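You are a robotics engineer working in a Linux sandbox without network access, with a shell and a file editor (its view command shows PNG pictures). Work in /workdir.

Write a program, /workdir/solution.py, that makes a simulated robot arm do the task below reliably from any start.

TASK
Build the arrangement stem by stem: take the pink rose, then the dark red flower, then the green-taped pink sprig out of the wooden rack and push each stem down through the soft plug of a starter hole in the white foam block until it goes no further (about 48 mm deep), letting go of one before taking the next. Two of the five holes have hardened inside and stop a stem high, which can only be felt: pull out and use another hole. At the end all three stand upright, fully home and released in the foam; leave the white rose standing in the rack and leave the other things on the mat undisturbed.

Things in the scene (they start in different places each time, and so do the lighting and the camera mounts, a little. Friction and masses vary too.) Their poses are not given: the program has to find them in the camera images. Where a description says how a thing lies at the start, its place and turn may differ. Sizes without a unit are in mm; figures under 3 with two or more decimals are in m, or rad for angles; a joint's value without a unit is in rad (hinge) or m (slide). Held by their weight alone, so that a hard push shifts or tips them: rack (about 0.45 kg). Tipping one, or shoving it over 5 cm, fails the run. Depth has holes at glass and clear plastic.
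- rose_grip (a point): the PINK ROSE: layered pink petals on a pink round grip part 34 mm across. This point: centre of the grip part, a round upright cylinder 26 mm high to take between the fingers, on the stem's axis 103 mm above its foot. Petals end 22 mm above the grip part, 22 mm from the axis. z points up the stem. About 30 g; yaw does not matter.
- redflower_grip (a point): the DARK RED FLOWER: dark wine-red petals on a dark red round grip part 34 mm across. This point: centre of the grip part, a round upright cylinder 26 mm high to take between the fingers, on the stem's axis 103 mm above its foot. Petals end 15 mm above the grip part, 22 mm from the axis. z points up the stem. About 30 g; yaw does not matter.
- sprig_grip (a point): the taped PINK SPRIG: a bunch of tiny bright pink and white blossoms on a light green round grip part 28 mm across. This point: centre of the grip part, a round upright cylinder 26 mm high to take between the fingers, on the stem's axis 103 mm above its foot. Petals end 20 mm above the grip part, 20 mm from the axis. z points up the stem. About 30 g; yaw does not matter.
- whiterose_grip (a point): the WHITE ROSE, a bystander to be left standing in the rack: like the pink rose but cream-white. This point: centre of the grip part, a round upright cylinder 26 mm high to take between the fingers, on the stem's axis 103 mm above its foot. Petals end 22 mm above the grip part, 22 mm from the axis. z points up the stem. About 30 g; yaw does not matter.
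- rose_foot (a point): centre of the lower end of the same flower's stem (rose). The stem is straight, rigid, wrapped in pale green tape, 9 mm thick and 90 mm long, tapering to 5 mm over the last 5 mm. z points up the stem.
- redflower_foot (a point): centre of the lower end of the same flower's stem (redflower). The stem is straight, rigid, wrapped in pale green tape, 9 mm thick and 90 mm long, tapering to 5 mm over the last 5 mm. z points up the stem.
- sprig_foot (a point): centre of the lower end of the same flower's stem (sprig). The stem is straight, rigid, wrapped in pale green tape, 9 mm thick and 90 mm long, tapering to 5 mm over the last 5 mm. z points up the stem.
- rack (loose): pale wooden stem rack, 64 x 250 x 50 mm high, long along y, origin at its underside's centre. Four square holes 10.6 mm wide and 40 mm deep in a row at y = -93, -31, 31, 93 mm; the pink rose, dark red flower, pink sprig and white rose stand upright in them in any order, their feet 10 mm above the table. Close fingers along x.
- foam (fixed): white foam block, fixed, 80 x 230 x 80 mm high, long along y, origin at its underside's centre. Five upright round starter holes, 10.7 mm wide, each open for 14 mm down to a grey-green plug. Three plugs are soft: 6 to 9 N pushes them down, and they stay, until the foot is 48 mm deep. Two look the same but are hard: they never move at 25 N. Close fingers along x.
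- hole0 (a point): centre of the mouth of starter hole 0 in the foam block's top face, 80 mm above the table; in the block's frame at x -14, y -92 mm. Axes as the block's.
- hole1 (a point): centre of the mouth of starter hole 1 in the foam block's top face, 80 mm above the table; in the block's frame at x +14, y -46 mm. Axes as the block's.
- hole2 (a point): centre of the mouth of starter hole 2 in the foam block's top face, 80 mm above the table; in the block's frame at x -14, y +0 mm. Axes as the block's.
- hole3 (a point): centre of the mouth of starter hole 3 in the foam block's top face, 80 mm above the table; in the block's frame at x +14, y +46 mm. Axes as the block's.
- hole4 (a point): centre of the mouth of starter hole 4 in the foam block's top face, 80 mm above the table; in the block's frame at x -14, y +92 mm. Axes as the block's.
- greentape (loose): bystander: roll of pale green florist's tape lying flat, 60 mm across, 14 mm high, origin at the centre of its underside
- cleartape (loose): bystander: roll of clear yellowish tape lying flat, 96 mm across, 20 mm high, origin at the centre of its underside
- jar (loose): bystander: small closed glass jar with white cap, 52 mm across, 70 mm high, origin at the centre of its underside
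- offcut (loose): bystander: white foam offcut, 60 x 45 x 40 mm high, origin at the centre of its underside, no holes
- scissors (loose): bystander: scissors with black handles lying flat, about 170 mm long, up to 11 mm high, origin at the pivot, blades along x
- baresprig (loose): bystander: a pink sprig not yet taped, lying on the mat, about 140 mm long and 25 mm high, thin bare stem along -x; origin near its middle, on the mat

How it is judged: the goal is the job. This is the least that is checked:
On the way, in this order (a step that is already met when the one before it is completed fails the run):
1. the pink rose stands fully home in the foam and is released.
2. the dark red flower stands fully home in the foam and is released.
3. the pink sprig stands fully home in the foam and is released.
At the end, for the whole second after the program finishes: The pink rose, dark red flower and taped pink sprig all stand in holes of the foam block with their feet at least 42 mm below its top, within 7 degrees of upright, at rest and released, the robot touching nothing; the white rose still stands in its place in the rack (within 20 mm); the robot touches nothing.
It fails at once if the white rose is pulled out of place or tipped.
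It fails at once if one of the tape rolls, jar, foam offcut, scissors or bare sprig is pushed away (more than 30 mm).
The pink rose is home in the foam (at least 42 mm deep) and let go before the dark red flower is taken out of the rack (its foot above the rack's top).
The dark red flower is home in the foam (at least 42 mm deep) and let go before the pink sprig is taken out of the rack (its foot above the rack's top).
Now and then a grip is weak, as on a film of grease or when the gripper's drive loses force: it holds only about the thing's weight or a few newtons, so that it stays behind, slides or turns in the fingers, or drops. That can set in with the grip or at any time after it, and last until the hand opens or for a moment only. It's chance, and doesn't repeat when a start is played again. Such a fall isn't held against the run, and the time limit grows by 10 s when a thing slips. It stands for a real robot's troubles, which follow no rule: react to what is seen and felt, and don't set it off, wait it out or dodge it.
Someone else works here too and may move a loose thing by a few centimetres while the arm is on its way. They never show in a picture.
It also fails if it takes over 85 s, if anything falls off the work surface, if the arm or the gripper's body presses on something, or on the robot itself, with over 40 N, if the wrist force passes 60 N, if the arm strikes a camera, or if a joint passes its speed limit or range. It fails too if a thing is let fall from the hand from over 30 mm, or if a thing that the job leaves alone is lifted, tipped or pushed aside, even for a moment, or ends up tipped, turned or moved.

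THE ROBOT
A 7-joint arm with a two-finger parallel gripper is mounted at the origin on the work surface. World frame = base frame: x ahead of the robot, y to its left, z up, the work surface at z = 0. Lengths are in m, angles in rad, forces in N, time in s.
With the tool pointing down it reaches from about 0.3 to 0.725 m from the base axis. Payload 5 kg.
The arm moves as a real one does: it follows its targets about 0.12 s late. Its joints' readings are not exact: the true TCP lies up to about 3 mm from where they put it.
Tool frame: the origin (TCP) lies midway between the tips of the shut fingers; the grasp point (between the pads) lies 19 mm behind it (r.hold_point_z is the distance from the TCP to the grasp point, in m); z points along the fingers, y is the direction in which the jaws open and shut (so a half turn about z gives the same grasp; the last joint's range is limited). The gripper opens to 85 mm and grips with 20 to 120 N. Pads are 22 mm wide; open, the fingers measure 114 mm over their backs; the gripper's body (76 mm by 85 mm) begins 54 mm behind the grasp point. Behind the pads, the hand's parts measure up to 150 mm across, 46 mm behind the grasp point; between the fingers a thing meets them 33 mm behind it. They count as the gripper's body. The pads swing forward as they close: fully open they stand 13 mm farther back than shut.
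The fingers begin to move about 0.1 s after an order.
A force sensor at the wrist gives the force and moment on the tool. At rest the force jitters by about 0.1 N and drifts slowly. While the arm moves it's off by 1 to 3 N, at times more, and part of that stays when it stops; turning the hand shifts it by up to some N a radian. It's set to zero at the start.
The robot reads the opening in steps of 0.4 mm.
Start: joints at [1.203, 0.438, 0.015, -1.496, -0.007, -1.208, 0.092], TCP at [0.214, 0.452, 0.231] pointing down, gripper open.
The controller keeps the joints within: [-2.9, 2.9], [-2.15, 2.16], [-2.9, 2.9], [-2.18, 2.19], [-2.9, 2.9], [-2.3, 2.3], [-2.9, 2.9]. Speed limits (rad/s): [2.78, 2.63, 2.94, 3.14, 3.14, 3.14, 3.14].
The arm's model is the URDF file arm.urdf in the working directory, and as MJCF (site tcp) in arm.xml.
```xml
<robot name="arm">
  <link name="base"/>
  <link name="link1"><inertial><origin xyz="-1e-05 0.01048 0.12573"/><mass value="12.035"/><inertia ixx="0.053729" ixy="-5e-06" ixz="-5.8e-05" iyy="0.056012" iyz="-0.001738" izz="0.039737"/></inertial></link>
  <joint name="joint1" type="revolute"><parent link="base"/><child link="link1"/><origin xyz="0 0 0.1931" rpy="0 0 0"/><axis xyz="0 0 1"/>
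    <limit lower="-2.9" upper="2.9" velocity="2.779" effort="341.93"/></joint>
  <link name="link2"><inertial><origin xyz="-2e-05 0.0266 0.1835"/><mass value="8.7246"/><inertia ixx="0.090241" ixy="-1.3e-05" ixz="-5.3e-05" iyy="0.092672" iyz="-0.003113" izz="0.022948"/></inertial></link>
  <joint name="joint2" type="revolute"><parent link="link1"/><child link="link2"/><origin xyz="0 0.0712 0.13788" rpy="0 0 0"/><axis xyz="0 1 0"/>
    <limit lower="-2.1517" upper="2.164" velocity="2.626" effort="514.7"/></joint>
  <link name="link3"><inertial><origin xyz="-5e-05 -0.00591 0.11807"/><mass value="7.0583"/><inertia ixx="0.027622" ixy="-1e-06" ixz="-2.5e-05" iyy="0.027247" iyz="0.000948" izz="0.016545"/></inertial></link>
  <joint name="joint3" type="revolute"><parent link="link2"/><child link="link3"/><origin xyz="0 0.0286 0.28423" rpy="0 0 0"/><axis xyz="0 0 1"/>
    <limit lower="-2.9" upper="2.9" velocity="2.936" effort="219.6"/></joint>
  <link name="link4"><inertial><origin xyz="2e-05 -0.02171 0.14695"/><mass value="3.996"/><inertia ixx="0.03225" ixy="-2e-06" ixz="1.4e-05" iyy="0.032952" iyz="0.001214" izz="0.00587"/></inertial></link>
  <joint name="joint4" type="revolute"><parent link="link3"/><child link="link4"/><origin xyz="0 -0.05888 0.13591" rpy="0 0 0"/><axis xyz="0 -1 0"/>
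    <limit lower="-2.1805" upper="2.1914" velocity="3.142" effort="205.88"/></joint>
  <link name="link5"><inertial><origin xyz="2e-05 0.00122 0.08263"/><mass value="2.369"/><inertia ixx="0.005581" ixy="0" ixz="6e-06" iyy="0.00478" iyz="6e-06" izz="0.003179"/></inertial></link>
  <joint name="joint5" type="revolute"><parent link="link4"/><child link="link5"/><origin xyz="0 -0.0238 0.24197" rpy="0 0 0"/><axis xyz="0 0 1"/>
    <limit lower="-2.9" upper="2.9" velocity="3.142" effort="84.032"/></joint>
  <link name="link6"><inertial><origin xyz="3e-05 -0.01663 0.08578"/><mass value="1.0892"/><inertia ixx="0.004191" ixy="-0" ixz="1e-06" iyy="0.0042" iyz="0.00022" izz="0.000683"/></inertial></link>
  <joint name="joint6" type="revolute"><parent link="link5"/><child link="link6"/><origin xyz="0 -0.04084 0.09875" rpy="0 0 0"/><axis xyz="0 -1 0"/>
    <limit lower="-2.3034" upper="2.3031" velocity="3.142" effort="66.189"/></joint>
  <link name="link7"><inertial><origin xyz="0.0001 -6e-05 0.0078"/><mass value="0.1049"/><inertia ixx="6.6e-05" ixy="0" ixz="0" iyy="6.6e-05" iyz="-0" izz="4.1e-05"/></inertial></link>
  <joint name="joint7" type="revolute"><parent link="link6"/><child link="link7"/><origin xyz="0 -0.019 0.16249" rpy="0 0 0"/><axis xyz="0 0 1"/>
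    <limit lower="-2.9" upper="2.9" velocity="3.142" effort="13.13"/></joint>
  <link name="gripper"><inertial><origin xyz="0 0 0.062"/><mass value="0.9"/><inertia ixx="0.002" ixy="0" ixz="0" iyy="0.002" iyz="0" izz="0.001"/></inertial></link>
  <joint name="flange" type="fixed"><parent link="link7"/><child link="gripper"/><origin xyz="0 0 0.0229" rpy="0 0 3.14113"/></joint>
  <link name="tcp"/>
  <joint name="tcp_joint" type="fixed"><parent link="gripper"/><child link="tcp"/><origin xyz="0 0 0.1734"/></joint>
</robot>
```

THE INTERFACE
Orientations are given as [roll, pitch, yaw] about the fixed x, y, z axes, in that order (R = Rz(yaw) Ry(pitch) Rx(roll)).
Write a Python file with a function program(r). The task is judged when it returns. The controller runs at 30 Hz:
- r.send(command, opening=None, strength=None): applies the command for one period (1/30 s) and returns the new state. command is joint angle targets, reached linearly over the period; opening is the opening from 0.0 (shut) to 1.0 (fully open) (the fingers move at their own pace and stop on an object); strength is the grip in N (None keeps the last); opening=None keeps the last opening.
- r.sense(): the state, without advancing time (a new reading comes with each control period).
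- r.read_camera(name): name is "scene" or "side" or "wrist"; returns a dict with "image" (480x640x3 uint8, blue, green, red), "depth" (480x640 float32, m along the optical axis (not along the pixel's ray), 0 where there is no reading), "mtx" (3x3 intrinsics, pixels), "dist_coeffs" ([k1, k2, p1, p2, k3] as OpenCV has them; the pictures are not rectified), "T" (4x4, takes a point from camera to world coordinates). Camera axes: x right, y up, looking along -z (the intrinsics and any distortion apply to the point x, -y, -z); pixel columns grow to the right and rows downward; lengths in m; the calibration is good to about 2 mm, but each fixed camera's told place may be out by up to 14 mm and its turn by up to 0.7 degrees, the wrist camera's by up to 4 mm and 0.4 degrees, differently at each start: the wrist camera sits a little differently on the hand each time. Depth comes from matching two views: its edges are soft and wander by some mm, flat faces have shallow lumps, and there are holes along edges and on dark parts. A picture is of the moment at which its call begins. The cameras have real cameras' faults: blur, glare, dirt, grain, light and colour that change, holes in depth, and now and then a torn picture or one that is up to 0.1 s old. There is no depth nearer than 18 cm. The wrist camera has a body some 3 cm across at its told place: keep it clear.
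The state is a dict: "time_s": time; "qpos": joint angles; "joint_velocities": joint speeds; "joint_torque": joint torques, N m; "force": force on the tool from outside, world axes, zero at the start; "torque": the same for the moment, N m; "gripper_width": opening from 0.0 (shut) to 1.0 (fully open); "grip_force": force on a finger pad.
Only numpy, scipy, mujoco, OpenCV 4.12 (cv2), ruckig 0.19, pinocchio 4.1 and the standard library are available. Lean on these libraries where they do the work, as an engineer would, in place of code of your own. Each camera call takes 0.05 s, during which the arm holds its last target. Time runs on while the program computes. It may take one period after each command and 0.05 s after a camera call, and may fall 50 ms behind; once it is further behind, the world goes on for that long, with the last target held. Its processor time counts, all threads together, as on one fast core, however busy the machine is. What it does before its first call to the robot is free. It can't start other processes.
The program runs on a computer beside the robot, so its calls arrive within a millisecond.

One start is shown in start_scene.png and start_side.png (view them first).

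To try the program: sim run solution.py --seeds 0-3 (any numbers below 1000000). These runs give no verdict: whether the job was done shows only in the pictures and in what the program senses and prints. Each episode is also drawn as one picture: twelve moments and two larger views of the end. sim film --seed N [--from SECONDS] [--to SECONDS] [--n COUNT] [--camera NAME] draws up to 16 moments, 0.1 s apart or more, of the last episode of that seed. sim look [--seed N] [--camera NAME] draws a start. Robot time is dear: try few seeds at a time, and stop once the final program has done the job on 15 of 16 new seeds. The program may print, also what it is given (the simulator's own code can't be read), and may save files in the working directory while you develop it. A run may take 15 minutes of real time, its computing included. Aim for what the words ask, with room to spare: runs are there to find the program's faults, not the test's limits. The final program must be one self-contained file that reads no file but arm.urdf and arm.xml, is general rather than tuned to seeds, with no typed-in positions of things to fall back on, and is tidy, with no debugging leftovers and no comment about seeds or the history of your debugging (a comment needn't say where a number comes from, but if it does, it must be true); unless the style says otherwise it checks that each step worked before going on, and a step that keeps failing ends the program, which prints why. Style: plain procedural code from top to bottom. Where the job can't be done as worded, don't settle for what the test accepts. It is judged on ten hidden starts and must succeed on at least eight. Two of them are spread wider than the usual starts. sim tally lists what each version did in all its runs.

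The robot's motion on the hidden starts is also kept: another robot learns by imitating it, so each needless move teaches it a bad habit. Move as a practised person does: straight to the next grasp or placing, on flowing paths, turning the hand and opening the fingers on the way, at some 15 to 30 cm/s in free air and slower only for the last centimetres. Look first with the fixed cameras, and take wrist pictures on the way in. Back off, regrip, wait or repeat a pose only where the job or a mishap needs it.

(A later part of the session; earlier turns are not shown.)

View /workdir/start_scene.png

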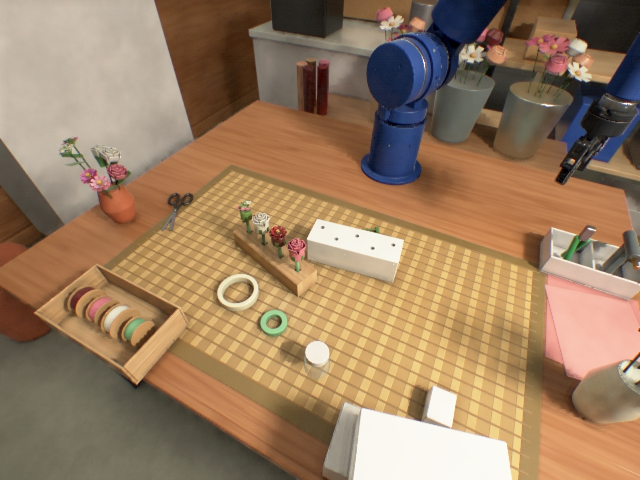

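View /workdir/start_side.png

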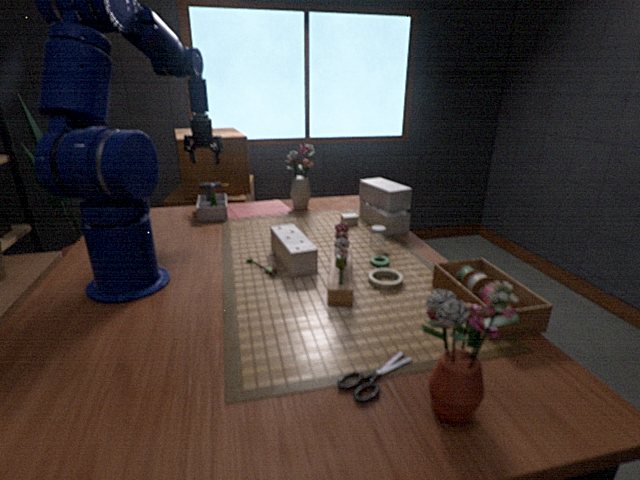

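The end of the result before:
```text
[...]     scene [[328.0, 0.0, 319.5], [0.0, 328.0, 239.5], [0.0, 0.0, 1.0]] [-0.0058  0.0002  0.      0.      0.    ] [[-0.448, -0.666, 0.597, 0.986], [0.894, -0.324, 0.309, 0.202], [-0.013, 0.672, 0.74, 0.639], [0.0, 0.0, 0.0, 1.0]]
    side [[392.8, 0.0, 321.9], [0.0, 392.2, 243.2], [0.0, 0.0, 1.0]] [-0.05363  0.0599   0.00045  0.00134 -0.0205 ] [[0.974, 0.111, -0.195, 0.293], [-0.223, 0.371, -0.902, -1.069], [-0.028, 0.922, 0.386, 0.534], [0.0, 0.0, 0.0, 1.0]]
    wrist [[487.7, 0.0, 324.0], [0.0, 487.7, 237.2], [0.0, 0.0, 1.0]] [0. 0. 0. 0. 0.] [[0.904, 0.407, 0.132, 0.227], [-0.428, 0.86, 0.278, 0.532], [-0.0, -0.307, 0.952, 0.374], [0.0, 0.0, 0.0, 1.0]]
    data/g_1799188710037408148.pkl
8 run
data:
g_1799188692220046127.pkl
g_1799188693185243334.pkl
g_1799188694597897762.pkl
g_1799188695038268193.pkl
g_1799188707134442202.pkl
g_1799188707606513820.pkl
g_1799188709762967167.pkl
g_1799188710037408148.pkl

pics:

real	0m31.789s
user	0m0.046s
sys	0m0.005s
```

```bash
cd /workdir/data; mv g_*97762.pkl s0.pkl; mv g_*43334.pkl s1.pkl; mv g_*46127.pkl s2.pkl; mv g_*68193.pkl s3.pkl; mv g_*13820.pkl s4.pkl; mv g_*42202.pkl s5.pkl; mv g_*67167.pkl s6.pkl; mv g_*08148.pkl s7.pkl; cd ..
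cat > util.py <<'E'
import numpy as np, cv2, pickle
def cloud(c):
    v,u=np.mgrid[:480,:640]
    n=cv2.undistortPoints(np.stack([u,v],-1).reshape(-1,1,2).astype(np.float32),c['mtx'],c['dist_coeffs']).reshape(480,640,2)
    d=c['depth']
    P=np.stack([n[...,0]*d,-n[...,1]*d,-d],-1)
    return P@c['T'][:3,:3].T+c['T'][:3,3]
def top(c,res=0.002):
    P=cloud(c).reshape(-1,3);col=c['image'].reshape(-1,3)
    ok=(c['depth'].ravel()>0)&(P[:,2]<.25)
    P=P[ok];col=col[ok];o=np.argsort(P[:,2]);P=P[o];col=col[o]
    i=((P[:,0]-.15)/res).astype(int);j=((P[:,1]+.5)/res).astype(int)
    H,W=int(.7/res),int(1/res)
    ok=(i>=0)&(i<H-1)&(j>=0)&(j<W-1)
    im=np.zeros((H,W,3),np.uint8);z=np.zeros((H,W))
    for a in(0,1):
      for b in (0,1):
        im[i[ok]+a,j[ok]+b]=col[ok];z[i[ok]+a,j[ok]+b]=P[ok,2]
    return im,cv2.applyColorMap(np.clip(z/.16*255,0,255).astype(np.uint8),cv2.COLORMAP_TURBO)
E
python -c "
from util import *
D=[pickle.load(open(f'data/s{i}.pkl','rb')) for i in range(8)]
ims=[cv2.resize(d['scene']['image'][150:390,160:480],None,fx=2,fy=2,interpolation=cv2.INTER_CUBIC) for d in D]+[D[0]['wrist']['image']]
cv2.imwrite('pics/a.png',np.vstack([np.hstack(ims[i:i+3]) for i in (0,3,6)]))
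cv2.imwrite('pics/b.png',np.vstack([np.hstack(top(d['scene'])+top(d['side'])) for d in D[:4]]))
"
```

View /workdir/pics/a.png

View /workdir/pics/b.png

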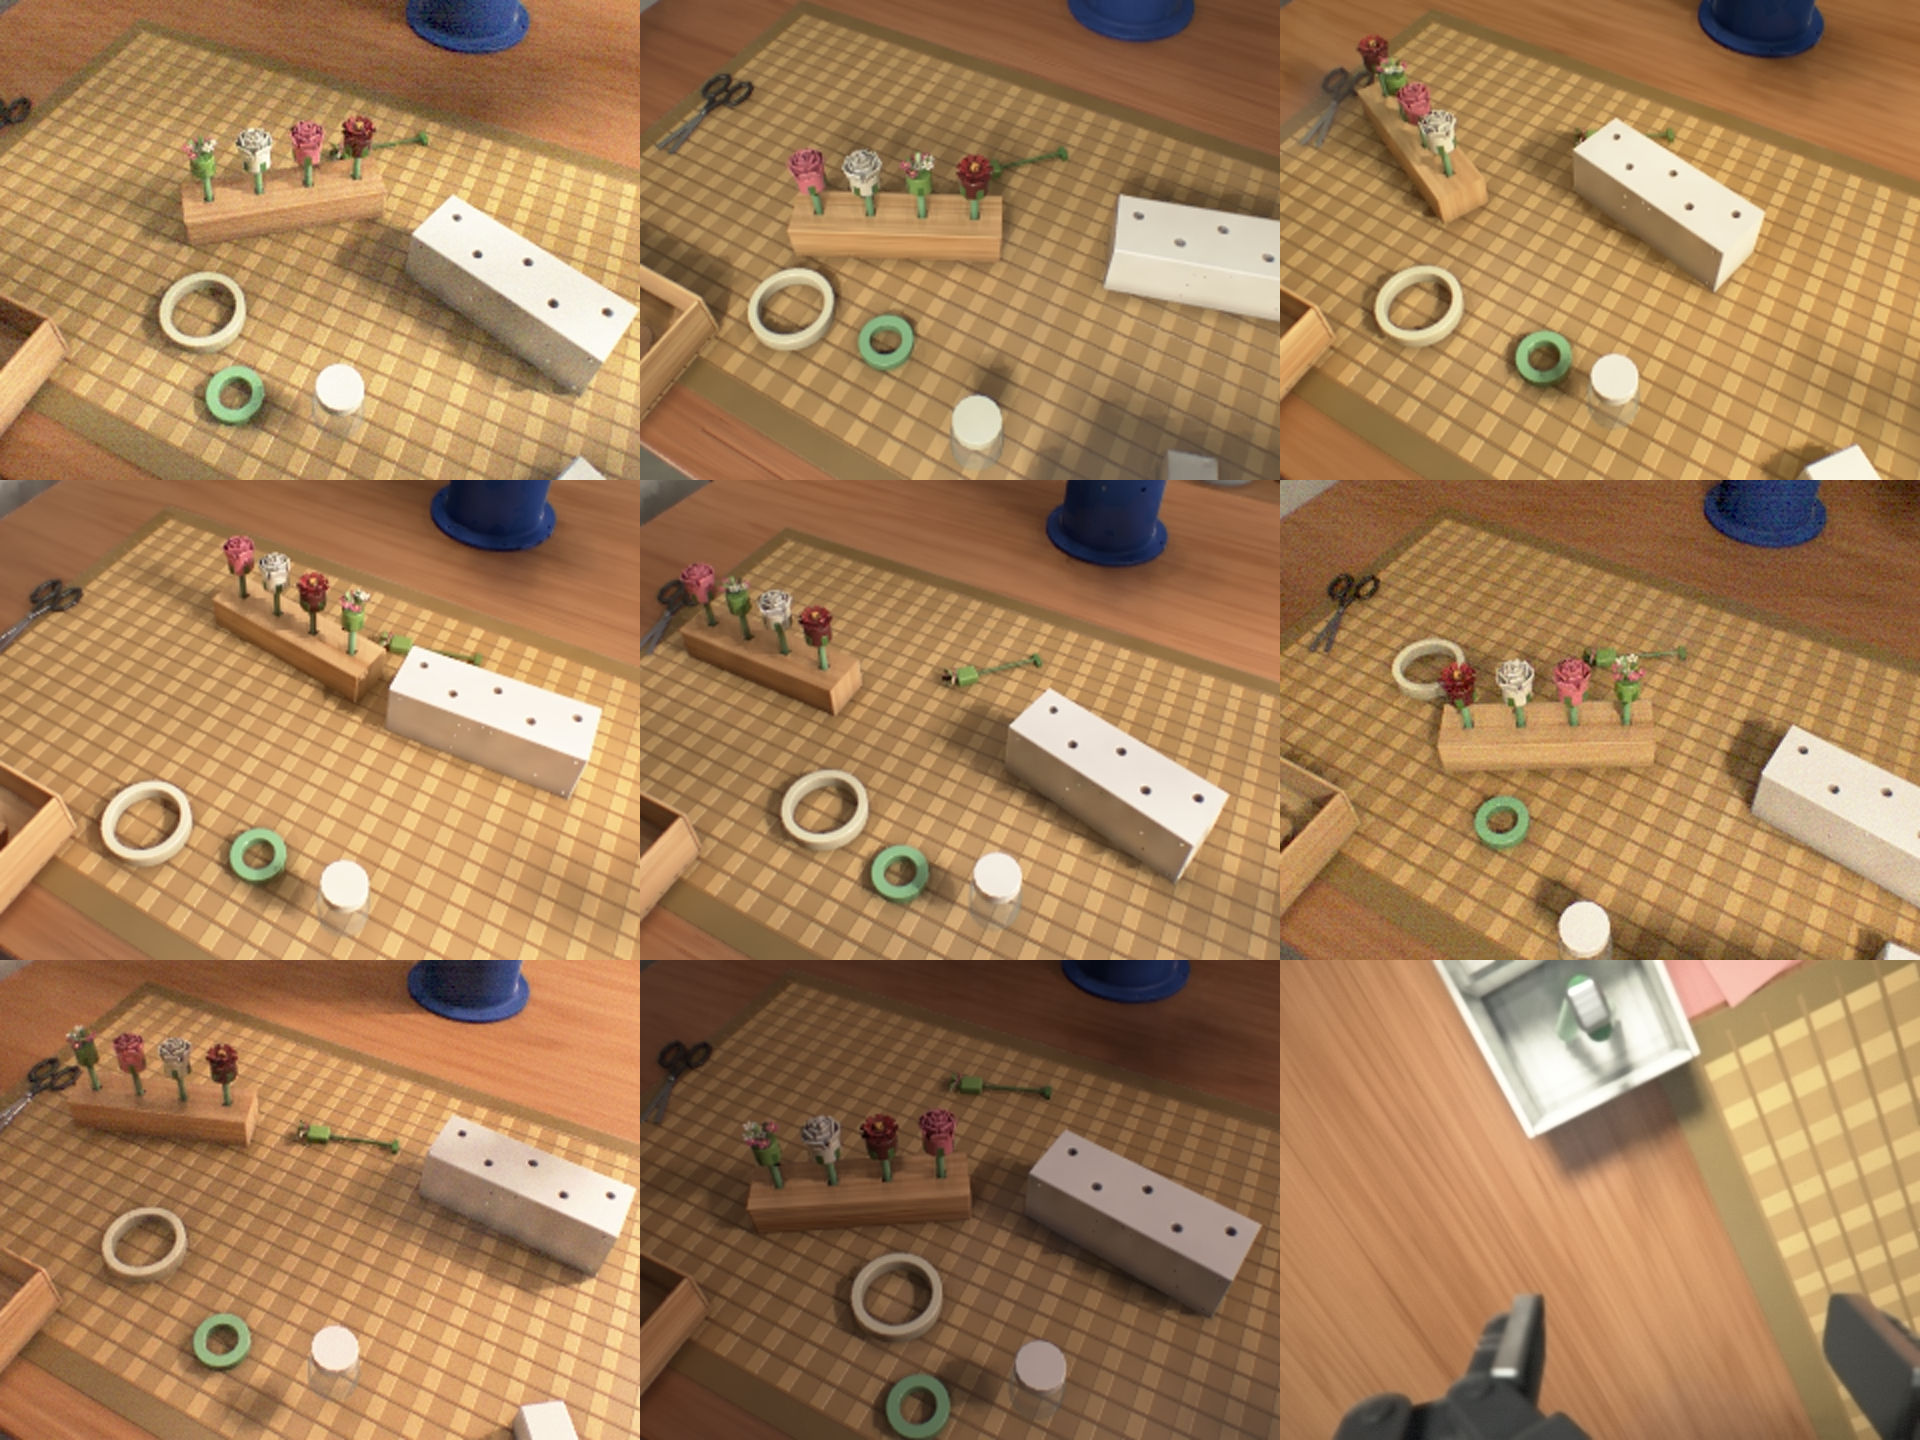

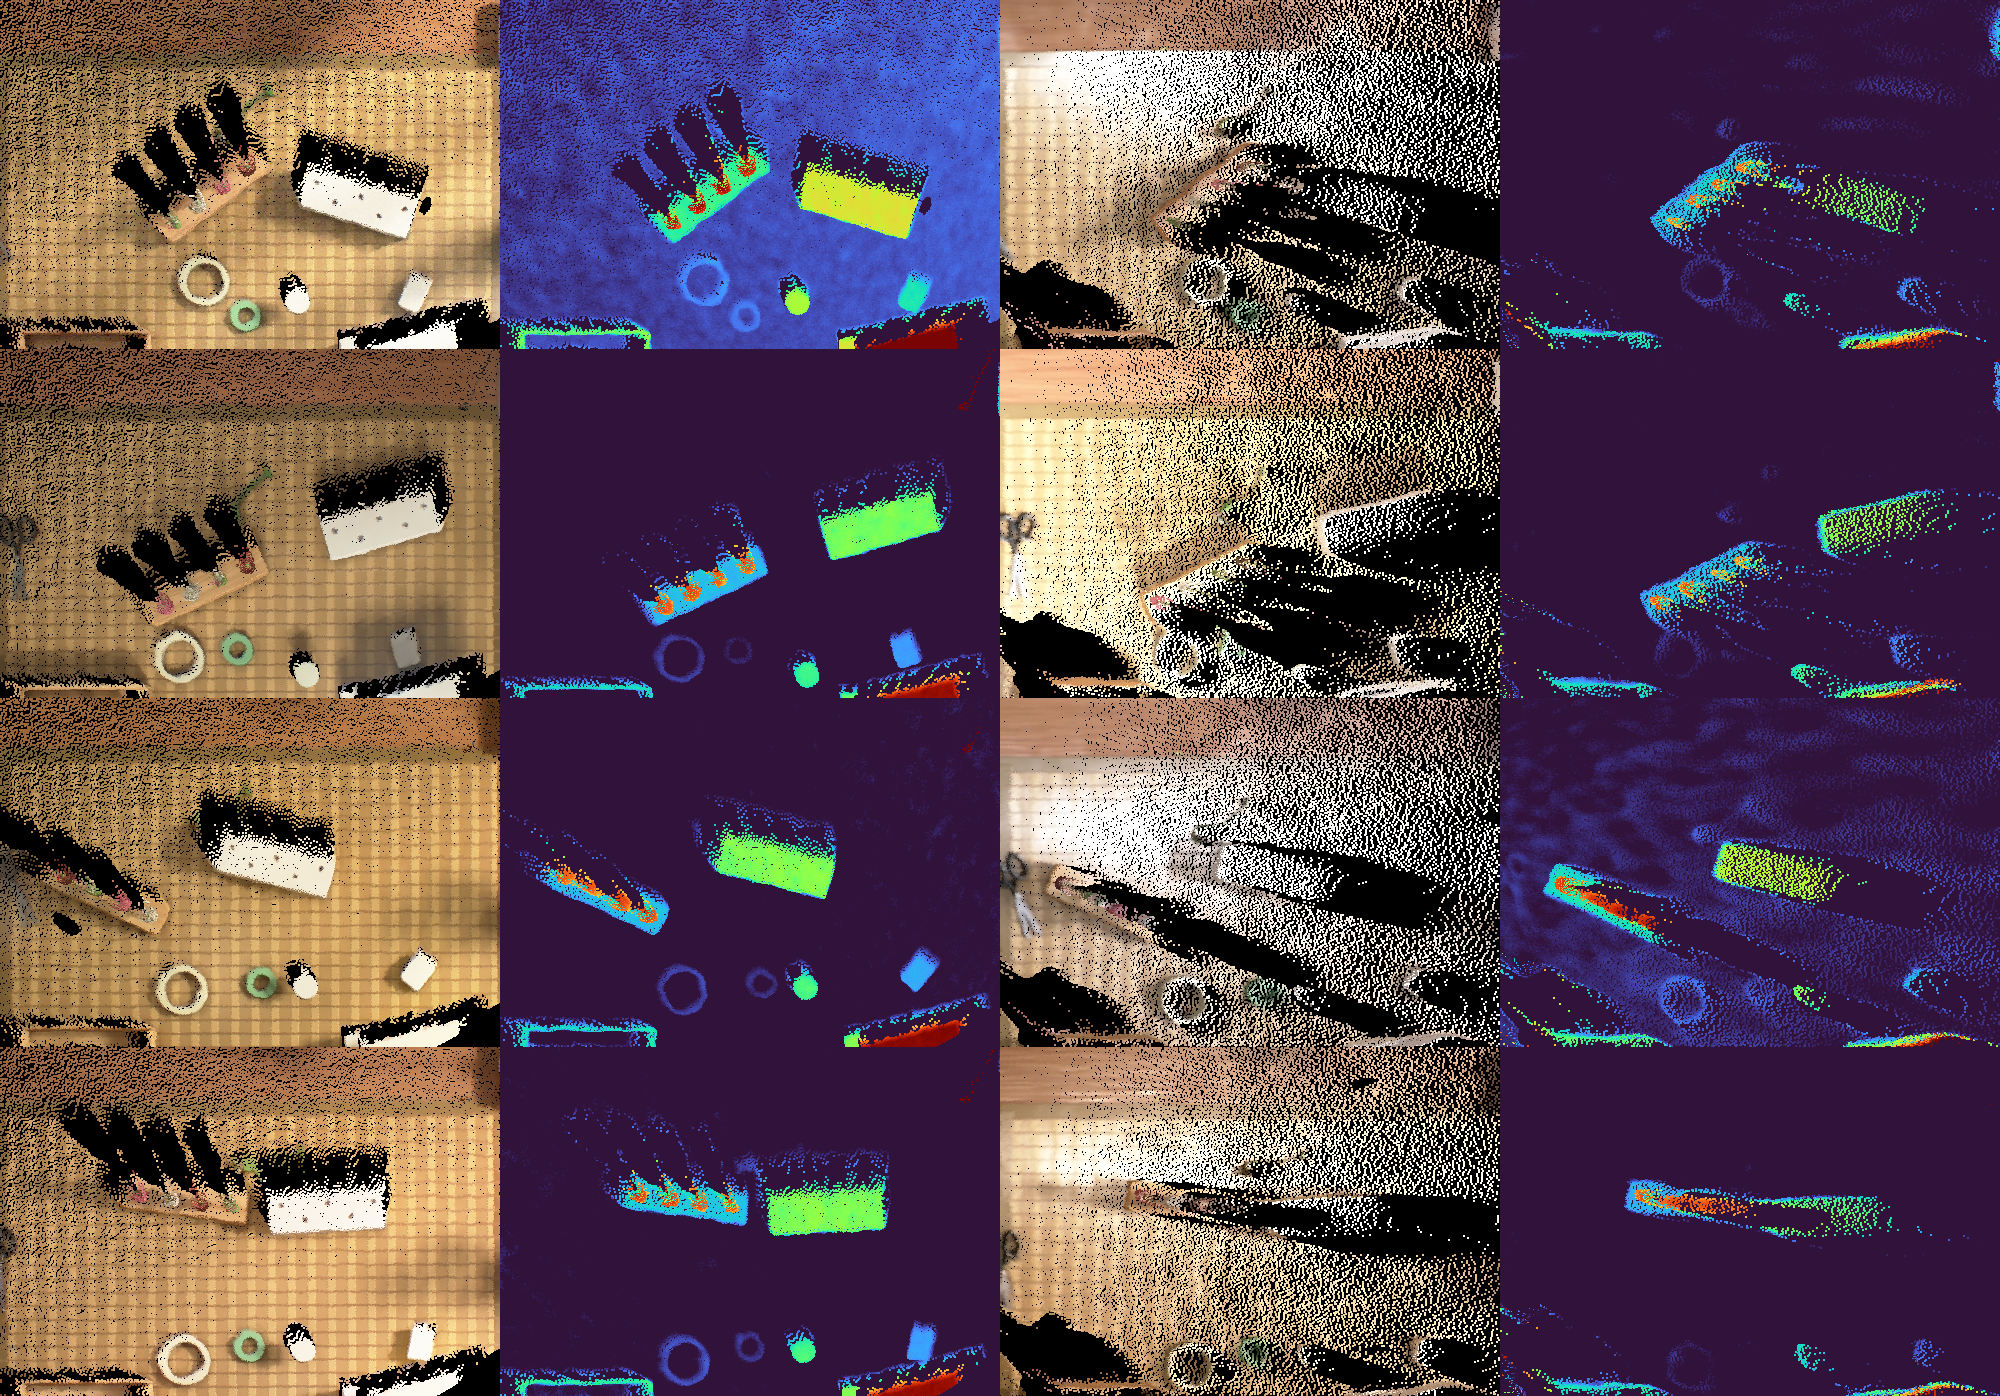

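```bash
cd /workdir; cat > t1.py <<'E'
from util import *
import mujoco
m=mujoco.MjModel.from_xml_path('arm.xml');d=mujoco.MjData(m)
D=[pickle.load(open(f'data/s{i}.pkl','rb')) for i in range(8)]
ims=[]
for x in D:
    d.qpos[:]=x['state']['qpos'];mujoco.mj_kinematics(m,d)
    T=np.eye(4);T[:3,:3]=d.site_xmat[0].reshape(3,3);T[:3,3]=d.site_xpos[0]
    c=x['wrist'];X=np.linalg.inv(T)@c['T']
    if len(ims)<2:print(T.round(4),X.round(4))
    im=cv2.resize(c['image'][300:460,160:640],None,fx=2,fy=2,interpolation=cv2.INTER_CUBIC)
    for a in(-1,1):
      for b in(-1,1):
       for z in(-.013,-.0505):
        p=np.linalg.inv(X)@[a*.011,b*.0425,z,1];u=c['mtx']@[p[0],-p[1],-p[2]];u=u[:2]/u[2]
        cv2.circle(im,(int((u[0]-160)*2),int((u[1]-300)*2)),2,(0,255,0),-1)
    ims.append(im)
cv2.imwrite('pics/a.png',np.vstack([np.hstack(ims[i:i+2]) for i in (0,2,4,6)]))
E
python t1.py
```

View /workdir/pics/a.png

```text
[[ 4.284e-01  9.036e-01 -5.000e-04  2.140e-01]
 [ 9.036e-01 -4.284e-01 -1.200e-03  4.515e-01]
 [-1.300e-03  0.000e+00 -1.000e+00  2.308e-01]
 [ 0.000e+00  0.000e+00  0.000e+00  1.000e+00]] [[ 9.000e-04  9.520e-01  3.060e-01  7.800e-02]
 [ 1.000e+00 -1.000e-03  1.000e-04 -2.280e-02]
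 [ 4.000e-04  3.060e-01 -9.520e-01 -1.435e-01]
 [ 0.000e+00  0.000e+00  0.000e+00  1.000e+00]]
[[ 4.284e-01  9.036e-01 -6.000e-04  2.140e-01]
 [ 9.036e-01 -4.284e-01 -1.200e-03  4.514e-01]
 [-1.400e-03  0.000e+00 -1.000e+00  2.308e-01]
 [ 0.000e+00  0.000e+00  0.000e+00  1.000e+00]] [[ 9.000e-04  9.520e-01  3.060e-01  7.800e-02]
 [ 1.000e+00 -1.000e-03  1.000e-04 -2.280e-02]
 [ 4.000e-04  3.060e-01 -9.520e-01 -1.435e-01]
 [ 0.000e+00  0.000e+00  0.000e+00  1.000e+00]]
```

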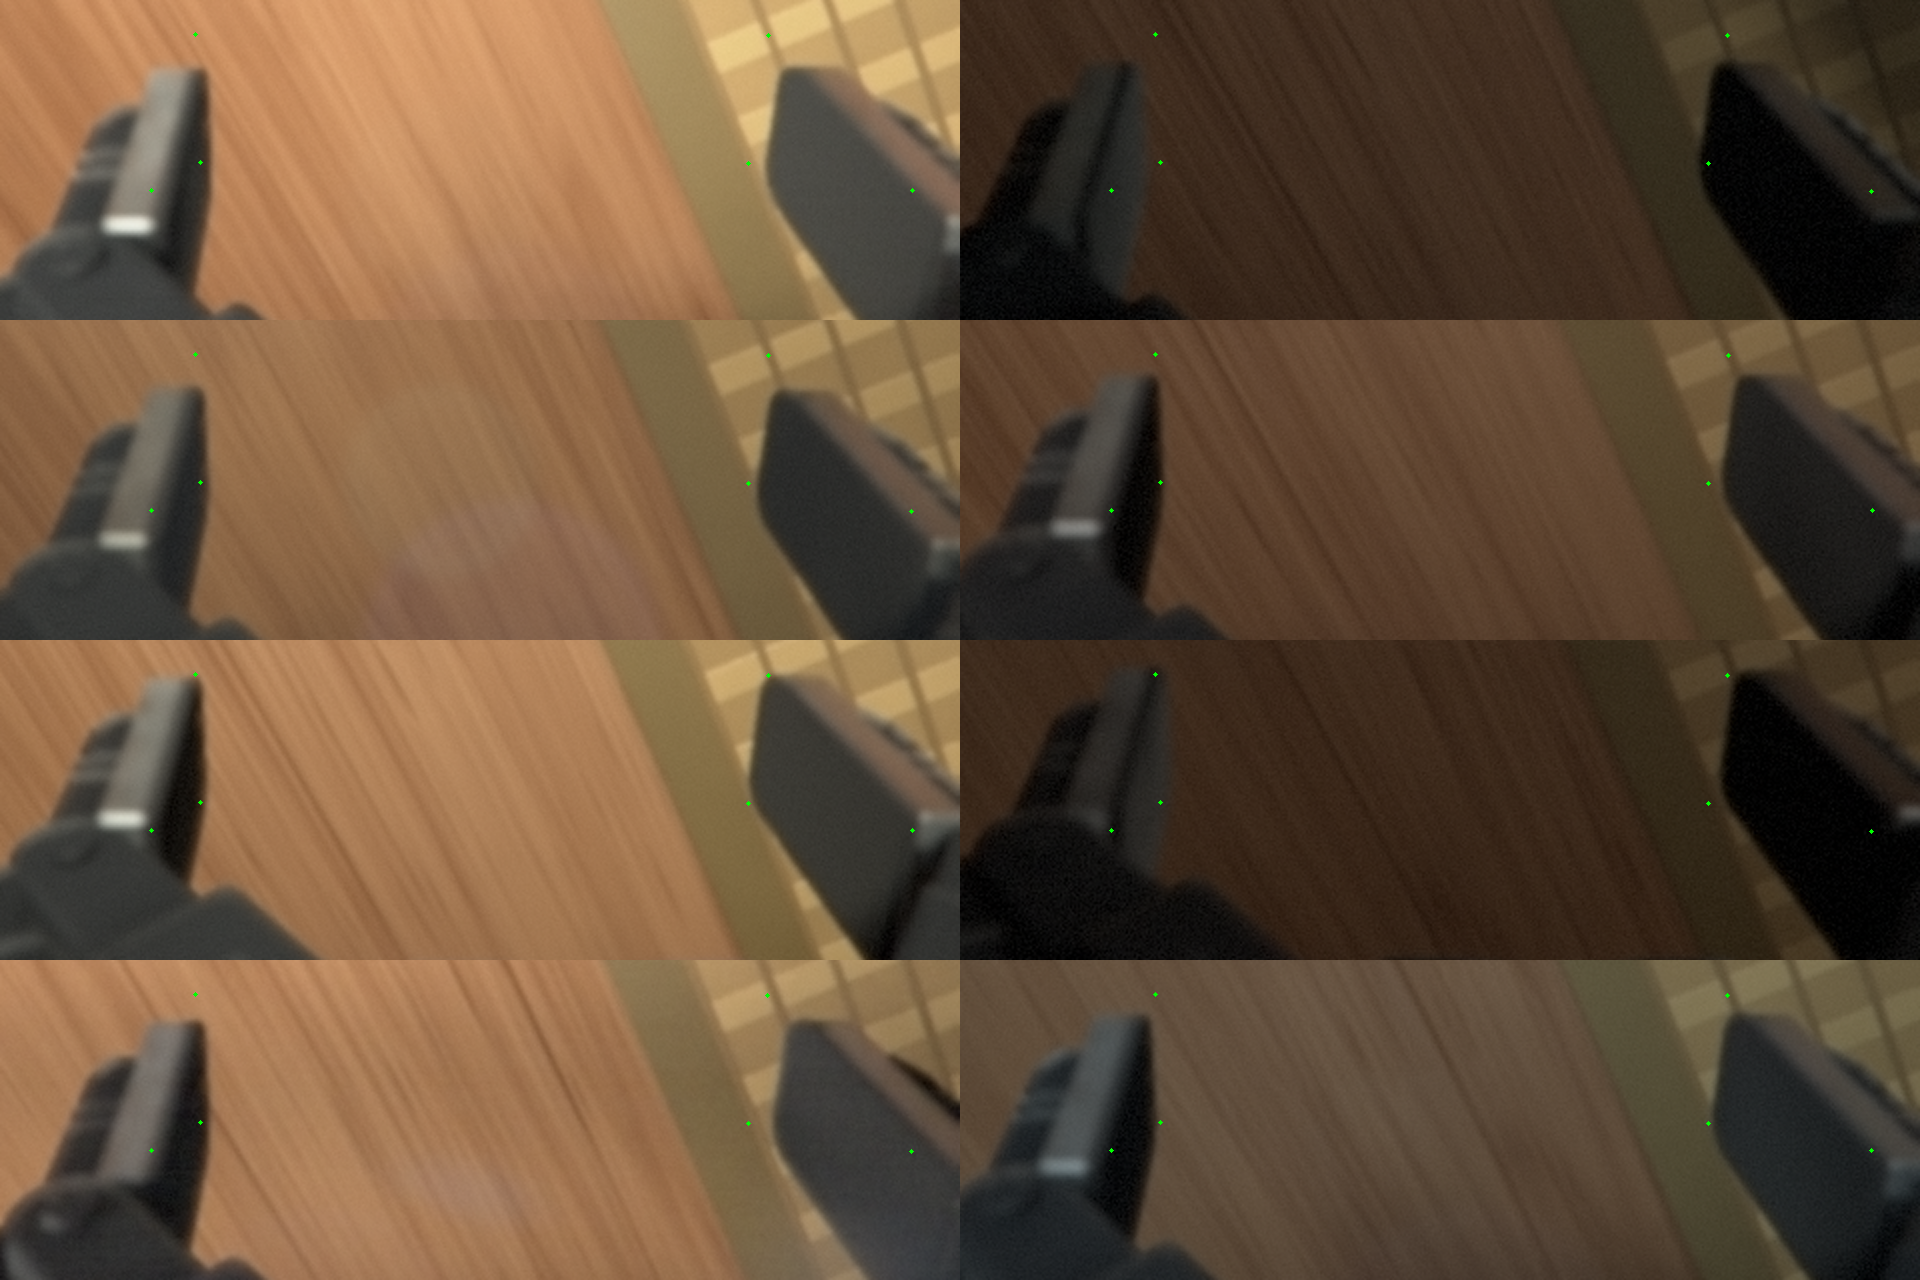

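```bash
cd /workdir; cat > base.py <<'E'
import cv2
import mujoco
import numpy as np
from ruckig import InputParameter, OutputParameter, Ruckig, Synchronization
from scipy.optimize import least_squares, linear_sum_assignment
from scipy.spatial.transform import Rotation
cv2.setNumThreads(1)
DT=1/30
SLOTS=np.array([[0,-.093],[0,-.031],[0,.031],[0,.093]])
HOLES=np.array([[-.014,-.092],[.014,-.046],[-.014,0],[.014,.046],[-.014,.092]])
def rot2(a): return np.array([[np.cos(a),-np.sin(a)],[np.sin(a),np.cos(a)]])
def place(pose,p): return p@rot2(pose[2]).T+pose[:2]
def rays(c,px):
    n=cv2.undistortPoints(np.asarray(px,float).reshape(-1,1,2),c['mtx'],c['dist_coeffs']).reshape(-1,2)
    return np.c_[n[:,0],-n[:,1],-np.ones(len(n))]@c['T'][:3,:3].T
def project(c,P):
    p=(np.reshape(P,(-1,3))-c['T'][:3,3])@c['T'][:3,:3]*[1,-1,-1]
    return cv2.projectPoints(p,np.zeros(3),np.zeros(3),c['mtx'],c['dist_coeffs'])[0].reshape(-1,2)
def points(c,step):
    v,u=np.nonzero(c['depth'][::step,::step]>0);v=v*step;u=u*step
    return c['T'][:3,3]+rays(c,np.c_[u,v])*c['depth'][v,u,None],c['image'][v,u]
def level(c):
    P,_=points(c,4)
    P=P[(np.hypot(P[:,0]-.5,P[:,1])<.4)&(abs(P[:,2])<.035)]
    A=np.c_[P[:,:2]-c['T'][:2,3],np.ones(len(P))]
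    k=np.array([0,0,np.median(P[:,2])])
    for tol in(.012,.006,.004):
        ok=abs(A@k-P[:,2])<tol
        k=np.linalg.lstsq(A[ok],P[ok,2],rcond=None)[0]
    c['T']=c['T'].copy()
    c['T'][:3,:3]=Rotation.from_rotvec([-k[1],k[0],0]).as_matrix()@c['T'][:3,:3]
    c['T'][2,3]-=k[2]
def rects(xy):
    cell=.004
    ij=((xy+[0,.8])/cell).astype(int)
    g=np.zeros((200,400),np.uint8);g[ij[:,0],ij[:,1]]=1
    g=cv2.morphologyEx(g,cv2.MORPH_CLOSE,np.ones((3,3)))
    g=cv2.morphologyEx(g,cv2.MORPH_OPEN,np.ones((3,3)))
    return g
def match(layers,templates):
    pass
def raster(xy,cell=.005):
    ij=((xy+[0,.8])/cell).astype(int)
    g=np.zeros((160,320),np.float32);g[ij[:,0],ij[:,1]]=1
    return g
def best_pose(layers,cell=.005):
    g=np.stack(np.mgrid[-32:33,-32:33],-1)*cell
    best=(-1e9,None)
    for yaw in np.radians(np.arange(-90,90,6)):
        l=g@rot2(yaw);s=0
        for im,shape in layers:
            d=shape(l);k=(d<0)/np.sum(d<0);ring=(d>.008)&(d<.025)
            s=s+cv2.filter2D(im,-1,(k-ring/ring.sum()).astype(np.float32))
        i=np.unravel_index(s.argmax(),s.shape)
        if s[i]>best[0]:best=(s[i],np.r_[(np.array(i)+.5)*cell-[0,.8],yaw])
    return best
def box(l,half): return np.max(abs(l)-half,axis=-1)
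def slotdist(l): return np.hypot(l[...,0],abs(abs(l[...,1])-.062)-.031)
def survey(c):
    level(c)
    P,col=points(c,1)
    ok=(P[:,0]>.15)&(np.hypot(P[:,0],P[:,1])<.79);P=P[ok];z=P[:,2]
    sf,foam=best_pose([(raster(P[abs(z-.08)<.008,:2]),lambda l:box(l,[.04,.115]))])
    sr,rack=best_pose([(raster(P[(abs(z-.05)<.008)|(abs(z-.125)<.025),:2]),lambda l:box(l,[.032,.125])),(raster(P[abs(z-.13)<.02,:2]),lambda l:slotdist(l)-.02)])
    return foam,rack,sf,sr
E
cat > t2.py <<'E'
from base import *
import pickle,time
ims=[]
for i in range(8):
    c=pickle.load(open(f'data/s{i}.pkl','rb'))['scene']
    t=time.time();foam,rack,sf,sr=survey(c);print(i,foam.round(3),rack.round(3),sf,sr,time.time()-t)
    im=cv2.resize(c['image'],None,fx=2,fy=2,interpolation=cv2.INTER_CUBIC)
    for p in np.r_[project(c,np.c_[place(foam,HOLES),[.08]*5]),project(c,np.c_[place(rack,SLOTS),[.125]*4])]:cv2.circle(im,tuple((p*2+.5).astype(int).tolist()),3,(255,255,0),-1)
    P,col=points(c,1)
    for s in place(rack,SLOTS):
        k=(np.linalg.norm(P[:,:2]-s,axis=1)<.025)&(P[:,2]>.1)&(P[:,2]<.16)
        print('   ',k.sum(),np.median(col[k],0),np.percentile(P[k,2],95).round(3))
    ims.append(im[300:780,340:980])
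cv2.imwrite('pics/a.png',np.vstack([np.hstack((ims+ims)[i:i+3]) for i in (0,3,6)]))
E
python t2.py
```

View /workdir/pics/a.png

```text
0 [ 0.558  0.208 -0.314] [ 0.538 -0.088  0.628] 0.97680765 1.6229732 0.48988890647888184
    187 [ 86. 136. 134.] 0.14
    258 [148.  176.5 191.5] 0.144
    246 [ 97.  102.  178.5] 0.144
    225 [ 45.  59. 109.] 0.135
1 [0.498 0.258 0.314] [ 0.618 -0.093  0.419] 0.97076935 1.7242048 0.5490953922271729
    298 [ 97.   99.5 169.5] 0.143
    289 [140. 161. 172.] 0.143
    204 [ 78. 124. 126.] 0.139
    256 [ 39.  48. 100.] 0.14
2 [ 0.482  0.042 -0.209] [ 0.542 -0.298 -0.419] 0.95929444 1.4145942 0.40555858612060547
    147 [37. 48. 96.] 0.138
    145 [ 67. 116. 121.] 0.138
    215 [ 87.  89. 168.] 0.142
    259 [141. 175. 192.] 0.143
3 [0.478 0.152 0.   ] [ 0.452 -0.128 -0.105] 0.98364365 1.5705731 0.4263138771057129
    189 [ 88.  87. 175.] 0.143
    195 [151. 172. 193.] 0.143
    186 [ 42.5  55.  112.5] 0.137
    145 [ 88. 136. 151.] 0.137
4 [ 0.558  0.172 -0.209] [ 0.562 -0.303  0.   ] 0.96743554 1.5406454 0.3889279365539551
    188 [ 77.5  76.  151. ] 0.142
    131 [ 62. 110. 103.] 0.138
    210 [130.5 150.  166.5] 0.141
    218 [ 40.   50.5 104.5] 0.138
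5 [ 0.578  0.297 -0.105] [ 0.633 -0.073  0.524] 0.9831139 1.7003125 0.3991200923919678
    271 [ 36.  49. 107.] 0.138
    268 [151.5 182.  200. ] 0.144
    259 [ 98. 103. 190.] 0.142
    207 [ 80. 131. 142.] 0.141
6 [0.452 0.208 0.   ] [ 0.528 -0.278  0.314] 0.95679677 1.6039575 0.39894747734069824
    145 [42. 74. 82.] 0.139
    171 [ 57.  66. 135.] 0.14
    204 [ 85.  110.5 140. ] 0.144
    205 [34. 46. 90.] 0.138
7 [ 0.532  0.178 -0.209] [ 0.622 -0.123  0.524] 0.9620082 1.6949508 0.3930087089538574
    243 [42. 65. 76.] 0.138
    325 [ 77.  87. 102.] 0.141
    275 [20. 25. 60.] 0.136
    308 [48. 47. 99.] 0.144
```

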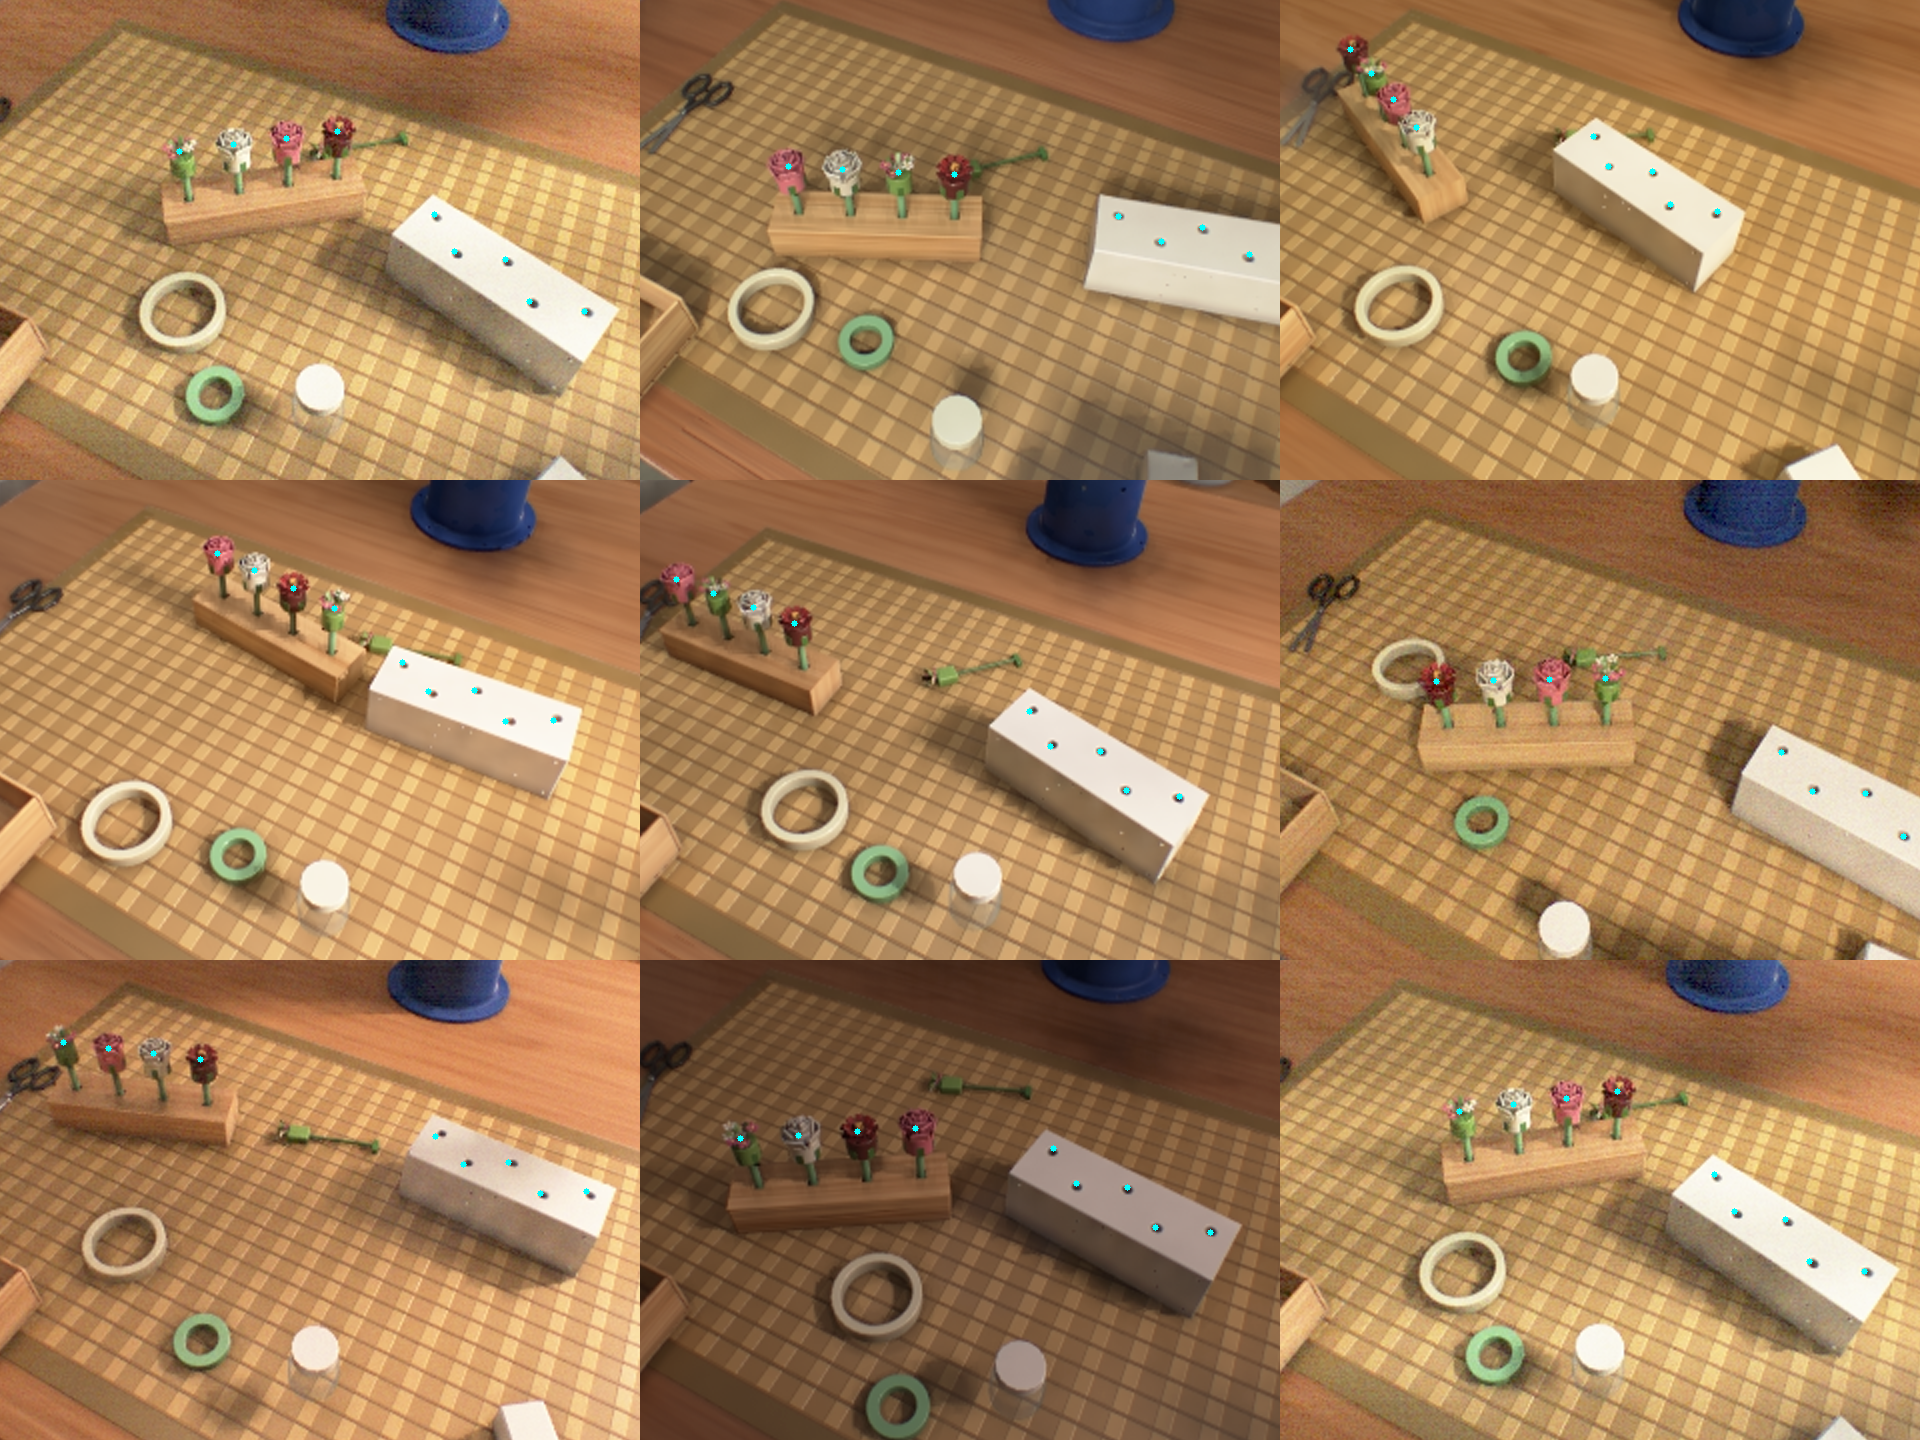

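```bash
cd /workdir; cat base.py > probe.py; cat >> probe.py <<'E'
import pickle
M=mujoco.MjModel.from_xml_path('arm.xml');D=mujoco.MjData(M)
def fk(q):
    D.qpos[:]=q;mujoco.mj_kinematics(M,D);mujoco.mj_comPos(M,D)
    return D.site_xpos[0].copy(),D.site_xmat[0].reshape(3,3).copy()
def ik(q,pose):
    R=Rotation.from_euler('xyz',[np.pi,0,pose[3]]).as_matrix();J=np.zeros((6,7));q=q.copy()
    for _ in range(3):
        p,Q=fk(q);mujoco.mj_jacSite(M,D,J[:3],J[3:],0)
        e=np.r_[pose[:3]-p,Rotation.from_matrix(R@Q.T).as_rotvec()]
        W=np.array([1,1,.1,1,1,1,1])
        q+=W*(J.T@np.linalg.solve(J*W@J.T+1e-6*np.eye(6),e))
    return q
def program(r):
    L=[];F=[]
    c=r.read_camera('scene');foam,rack,_,_=survey(c)
    P,col=points(c,1);S=place(rack,SLOTS)
    cs=np.array([np.median(col[(np.linalg.norm(P[:,:2]-s,axis=1)<.025)&(P[:,2]>.1)&(P[:,2]<.16)],0) for s in S])
    s=S[np.argmax(cs[:,2]-cs[:,1]+(cs[:,0]-cs[:,1]))]
    q=r.sense()['qpos'];p,R=fk(q);pose=np.r_[p,np.arctan2(R[1,0],R[0,0])]
    def go(g,T,o=None,stop=99):
        nonlocal q,pose
        a=pose.copy();n=int(T*30)
        for i in range(1,n+9):
            t=min(i/n,1);pose=a+(np.array(g)-a)*(t**3*(10-15*t+6*t*t) if stop==99 else t);q=ik(q,pose);st=r.send(q,o,60)
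            F.append(np.r_[st['time_s'],pose[:3],fk(st['qpos'])[0],st['force'],st['torque'],st['gripper_width'],st['grip_force']])
            if st['force'][2]>stop:break
    def snap(n):
        st=r.sense();c=r.read_camera('wrist');c['n']=n;c['tcp']=fk(st['qpos']);c['st']=st;L.append(c);return c
    snap('start')
    y=rack[2]-np.pi/2
    go([*s,.24,y],3.5);snap('r24')
    go([*s,.20,y],.6);c=snap('r20')
    P,_=points(c,2)
    for _ in range(4):
        k=(np.linalg.norm(P[:,:2]-s,axis=1)<.03)&(P[:,2]>.125)&(P[:,2]<.16);s=np.percentile(P[k,:2],[3,97],axis=0).mean(0)
    go([*s,.16,y],.6);snap('r16')
    go([*s,.101,y],1);snap('r10')
    go(pose,.8,0);snap('closed');print(r.sense())
    go([*s,.26,y],1.8);snap('up')
    h=place(foam,HOLES)[4];y=foam[2]-np.pi/2
    go([*h,.26,y],2.2);snap('f26')
    go([*h,.205,y],.7);snap('f20')
    go([*h,.185,y],.7);snap('f18')
    h=place(foam,np.array([.016,.092]))
    go([*h,.18,y],.7);snap('f18b')
    go([*h,.16,y],2,stop=6);go(pose,.3);snap('touch')
    go([*h,.19,y],.5)
    L.append(r.read_camera('scene'));L.append(r.read_camera('side'))
    pickle.dump((L,np.array(F),foam,rack),open('data/p_%d.pkl'%(1000*foam[1]),'wb'))
E
sim run probe.py --seeds 0-2; ls data pics
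```

```text
seed 0: ran (21.2 s, 0.28 s of it while the program computed)
  peaks (forces smoothed over 0.04 s; joint_speed as a share of its limit): {'wrist_N': 7.6, 'joint_speed': 0.41}
  printed:
    {'time_s': 8.4667, 'qpos': array([ 0.04397583,  0.6634448 , -0.09317419, -1.5646901 ,  0.07209698,
           -0.91784314,  0.86893903]), 'joint_velocities': array([-2.36999558e-04,  1.34265323e-04,  3.74985623e-04, -1.02141527e-04,
           -4.60965676e-05,  1.44474487e-04,  1.36137233e-04]), 'joint_torque': array([-19.25294831, -42.79801685, -18.97093119,   3.89840071,
             3.38894751,   4.87710726,  -0.83848992]), 'force': array([  4.50488407, -11.53439137,   0.29002352]), 'torque': array([-0.36204994, -0.20968915, -0.12278795]), 'grip_force': 0.7693757861852646, 'gripper_width': 0.39730679156908666}
seed 1: ran (20.14 s, 0.42 s of it while the program computed)
  peaks (forces smoothed over 0.04 s; joint_speed as a share of its limit): {'wrist_N': 12.04, 'joint_speed': 0.32}
  printed:
    {'time_s': 8.6083, 'qpos': array([-0.16162116,  1.00415483, -0.06799859, -0.87059516,  0.05994821,
           -1.26816644,  0.93621305]), 'joint_velocities': array([ 1.64095910e-04,  8.01009248e-04,  4.18417455e-04,  3.22855740e-04,
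           -9.75159388e-05, -7.80886044e-05,  6.74636295e-04]), 'joint_torque': array([ 15.36893085, -60.4620667 , -23.06671695,   3.6874287 ,
             3.29086108,   4.95776174,  -0.83792548]), 'force': array([-8.73146653,  3.93505396,  7.71795449]), 'torque': array([-0.05529692,  0.2249793 , -0.12497191]), 'grip_force': 58.729403614997864, 'gripper_width': 0.37903981264636993}
seed 2: ran (20.22 s, 0.51 s of it while the program computed)
  peaks (forces smoothed over 0.04 s; joint_speed as a share of its limit): {'wrist_N': 12.65, 'joint_speed': 0.37}
  printed:
    {'time_s': 8.6917, 'qpos': array([-0.31043806,  0.88257483, -0.1205846 , -1.13559137,  0.10184892,
           -1.12901606,  1.5598561 ]), 'joint_velocities': array([-6.21770883e-04, -5.65723086e-04,  2.18254895e-04, -3.41115551e-05,
           -9.64674240e-05, -7.54394227e-04,  1.34310246e-04]), 'joint_torque': array([ 13.30599567, -48.60755178, -23.54400045,   3.49547909,
             3.27205234,   4.92275202,  -0.86526867]), 'force': array([-1.45173437,  1.50816676,  6.58231819]), 'torque': array([-0.02610398, -0.53809026,  0.00701367]), 'grip_force': 59.46616888046265, 'gripper_width': 0.37903981264636993}
seed 0 drawn, picture: /workdir/pics/film_11_0.png
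seed 1 drawn, picture: /workdir/pics/film_11_1.png
seed 2 drawn, picture: /workdir/pics/film_11_2.png
3 run
data:
p_207.pkl
p_257.pkl
p_42.pkl
s0.pkl
s1.pkl
s2.pkl
s3.pkl
s4.pkl
s5.pkl
s6.pkl
s7.pkl

pics:
a.png
b.png
film_11_0.png
film_11_1.png
film_11_2.png
```

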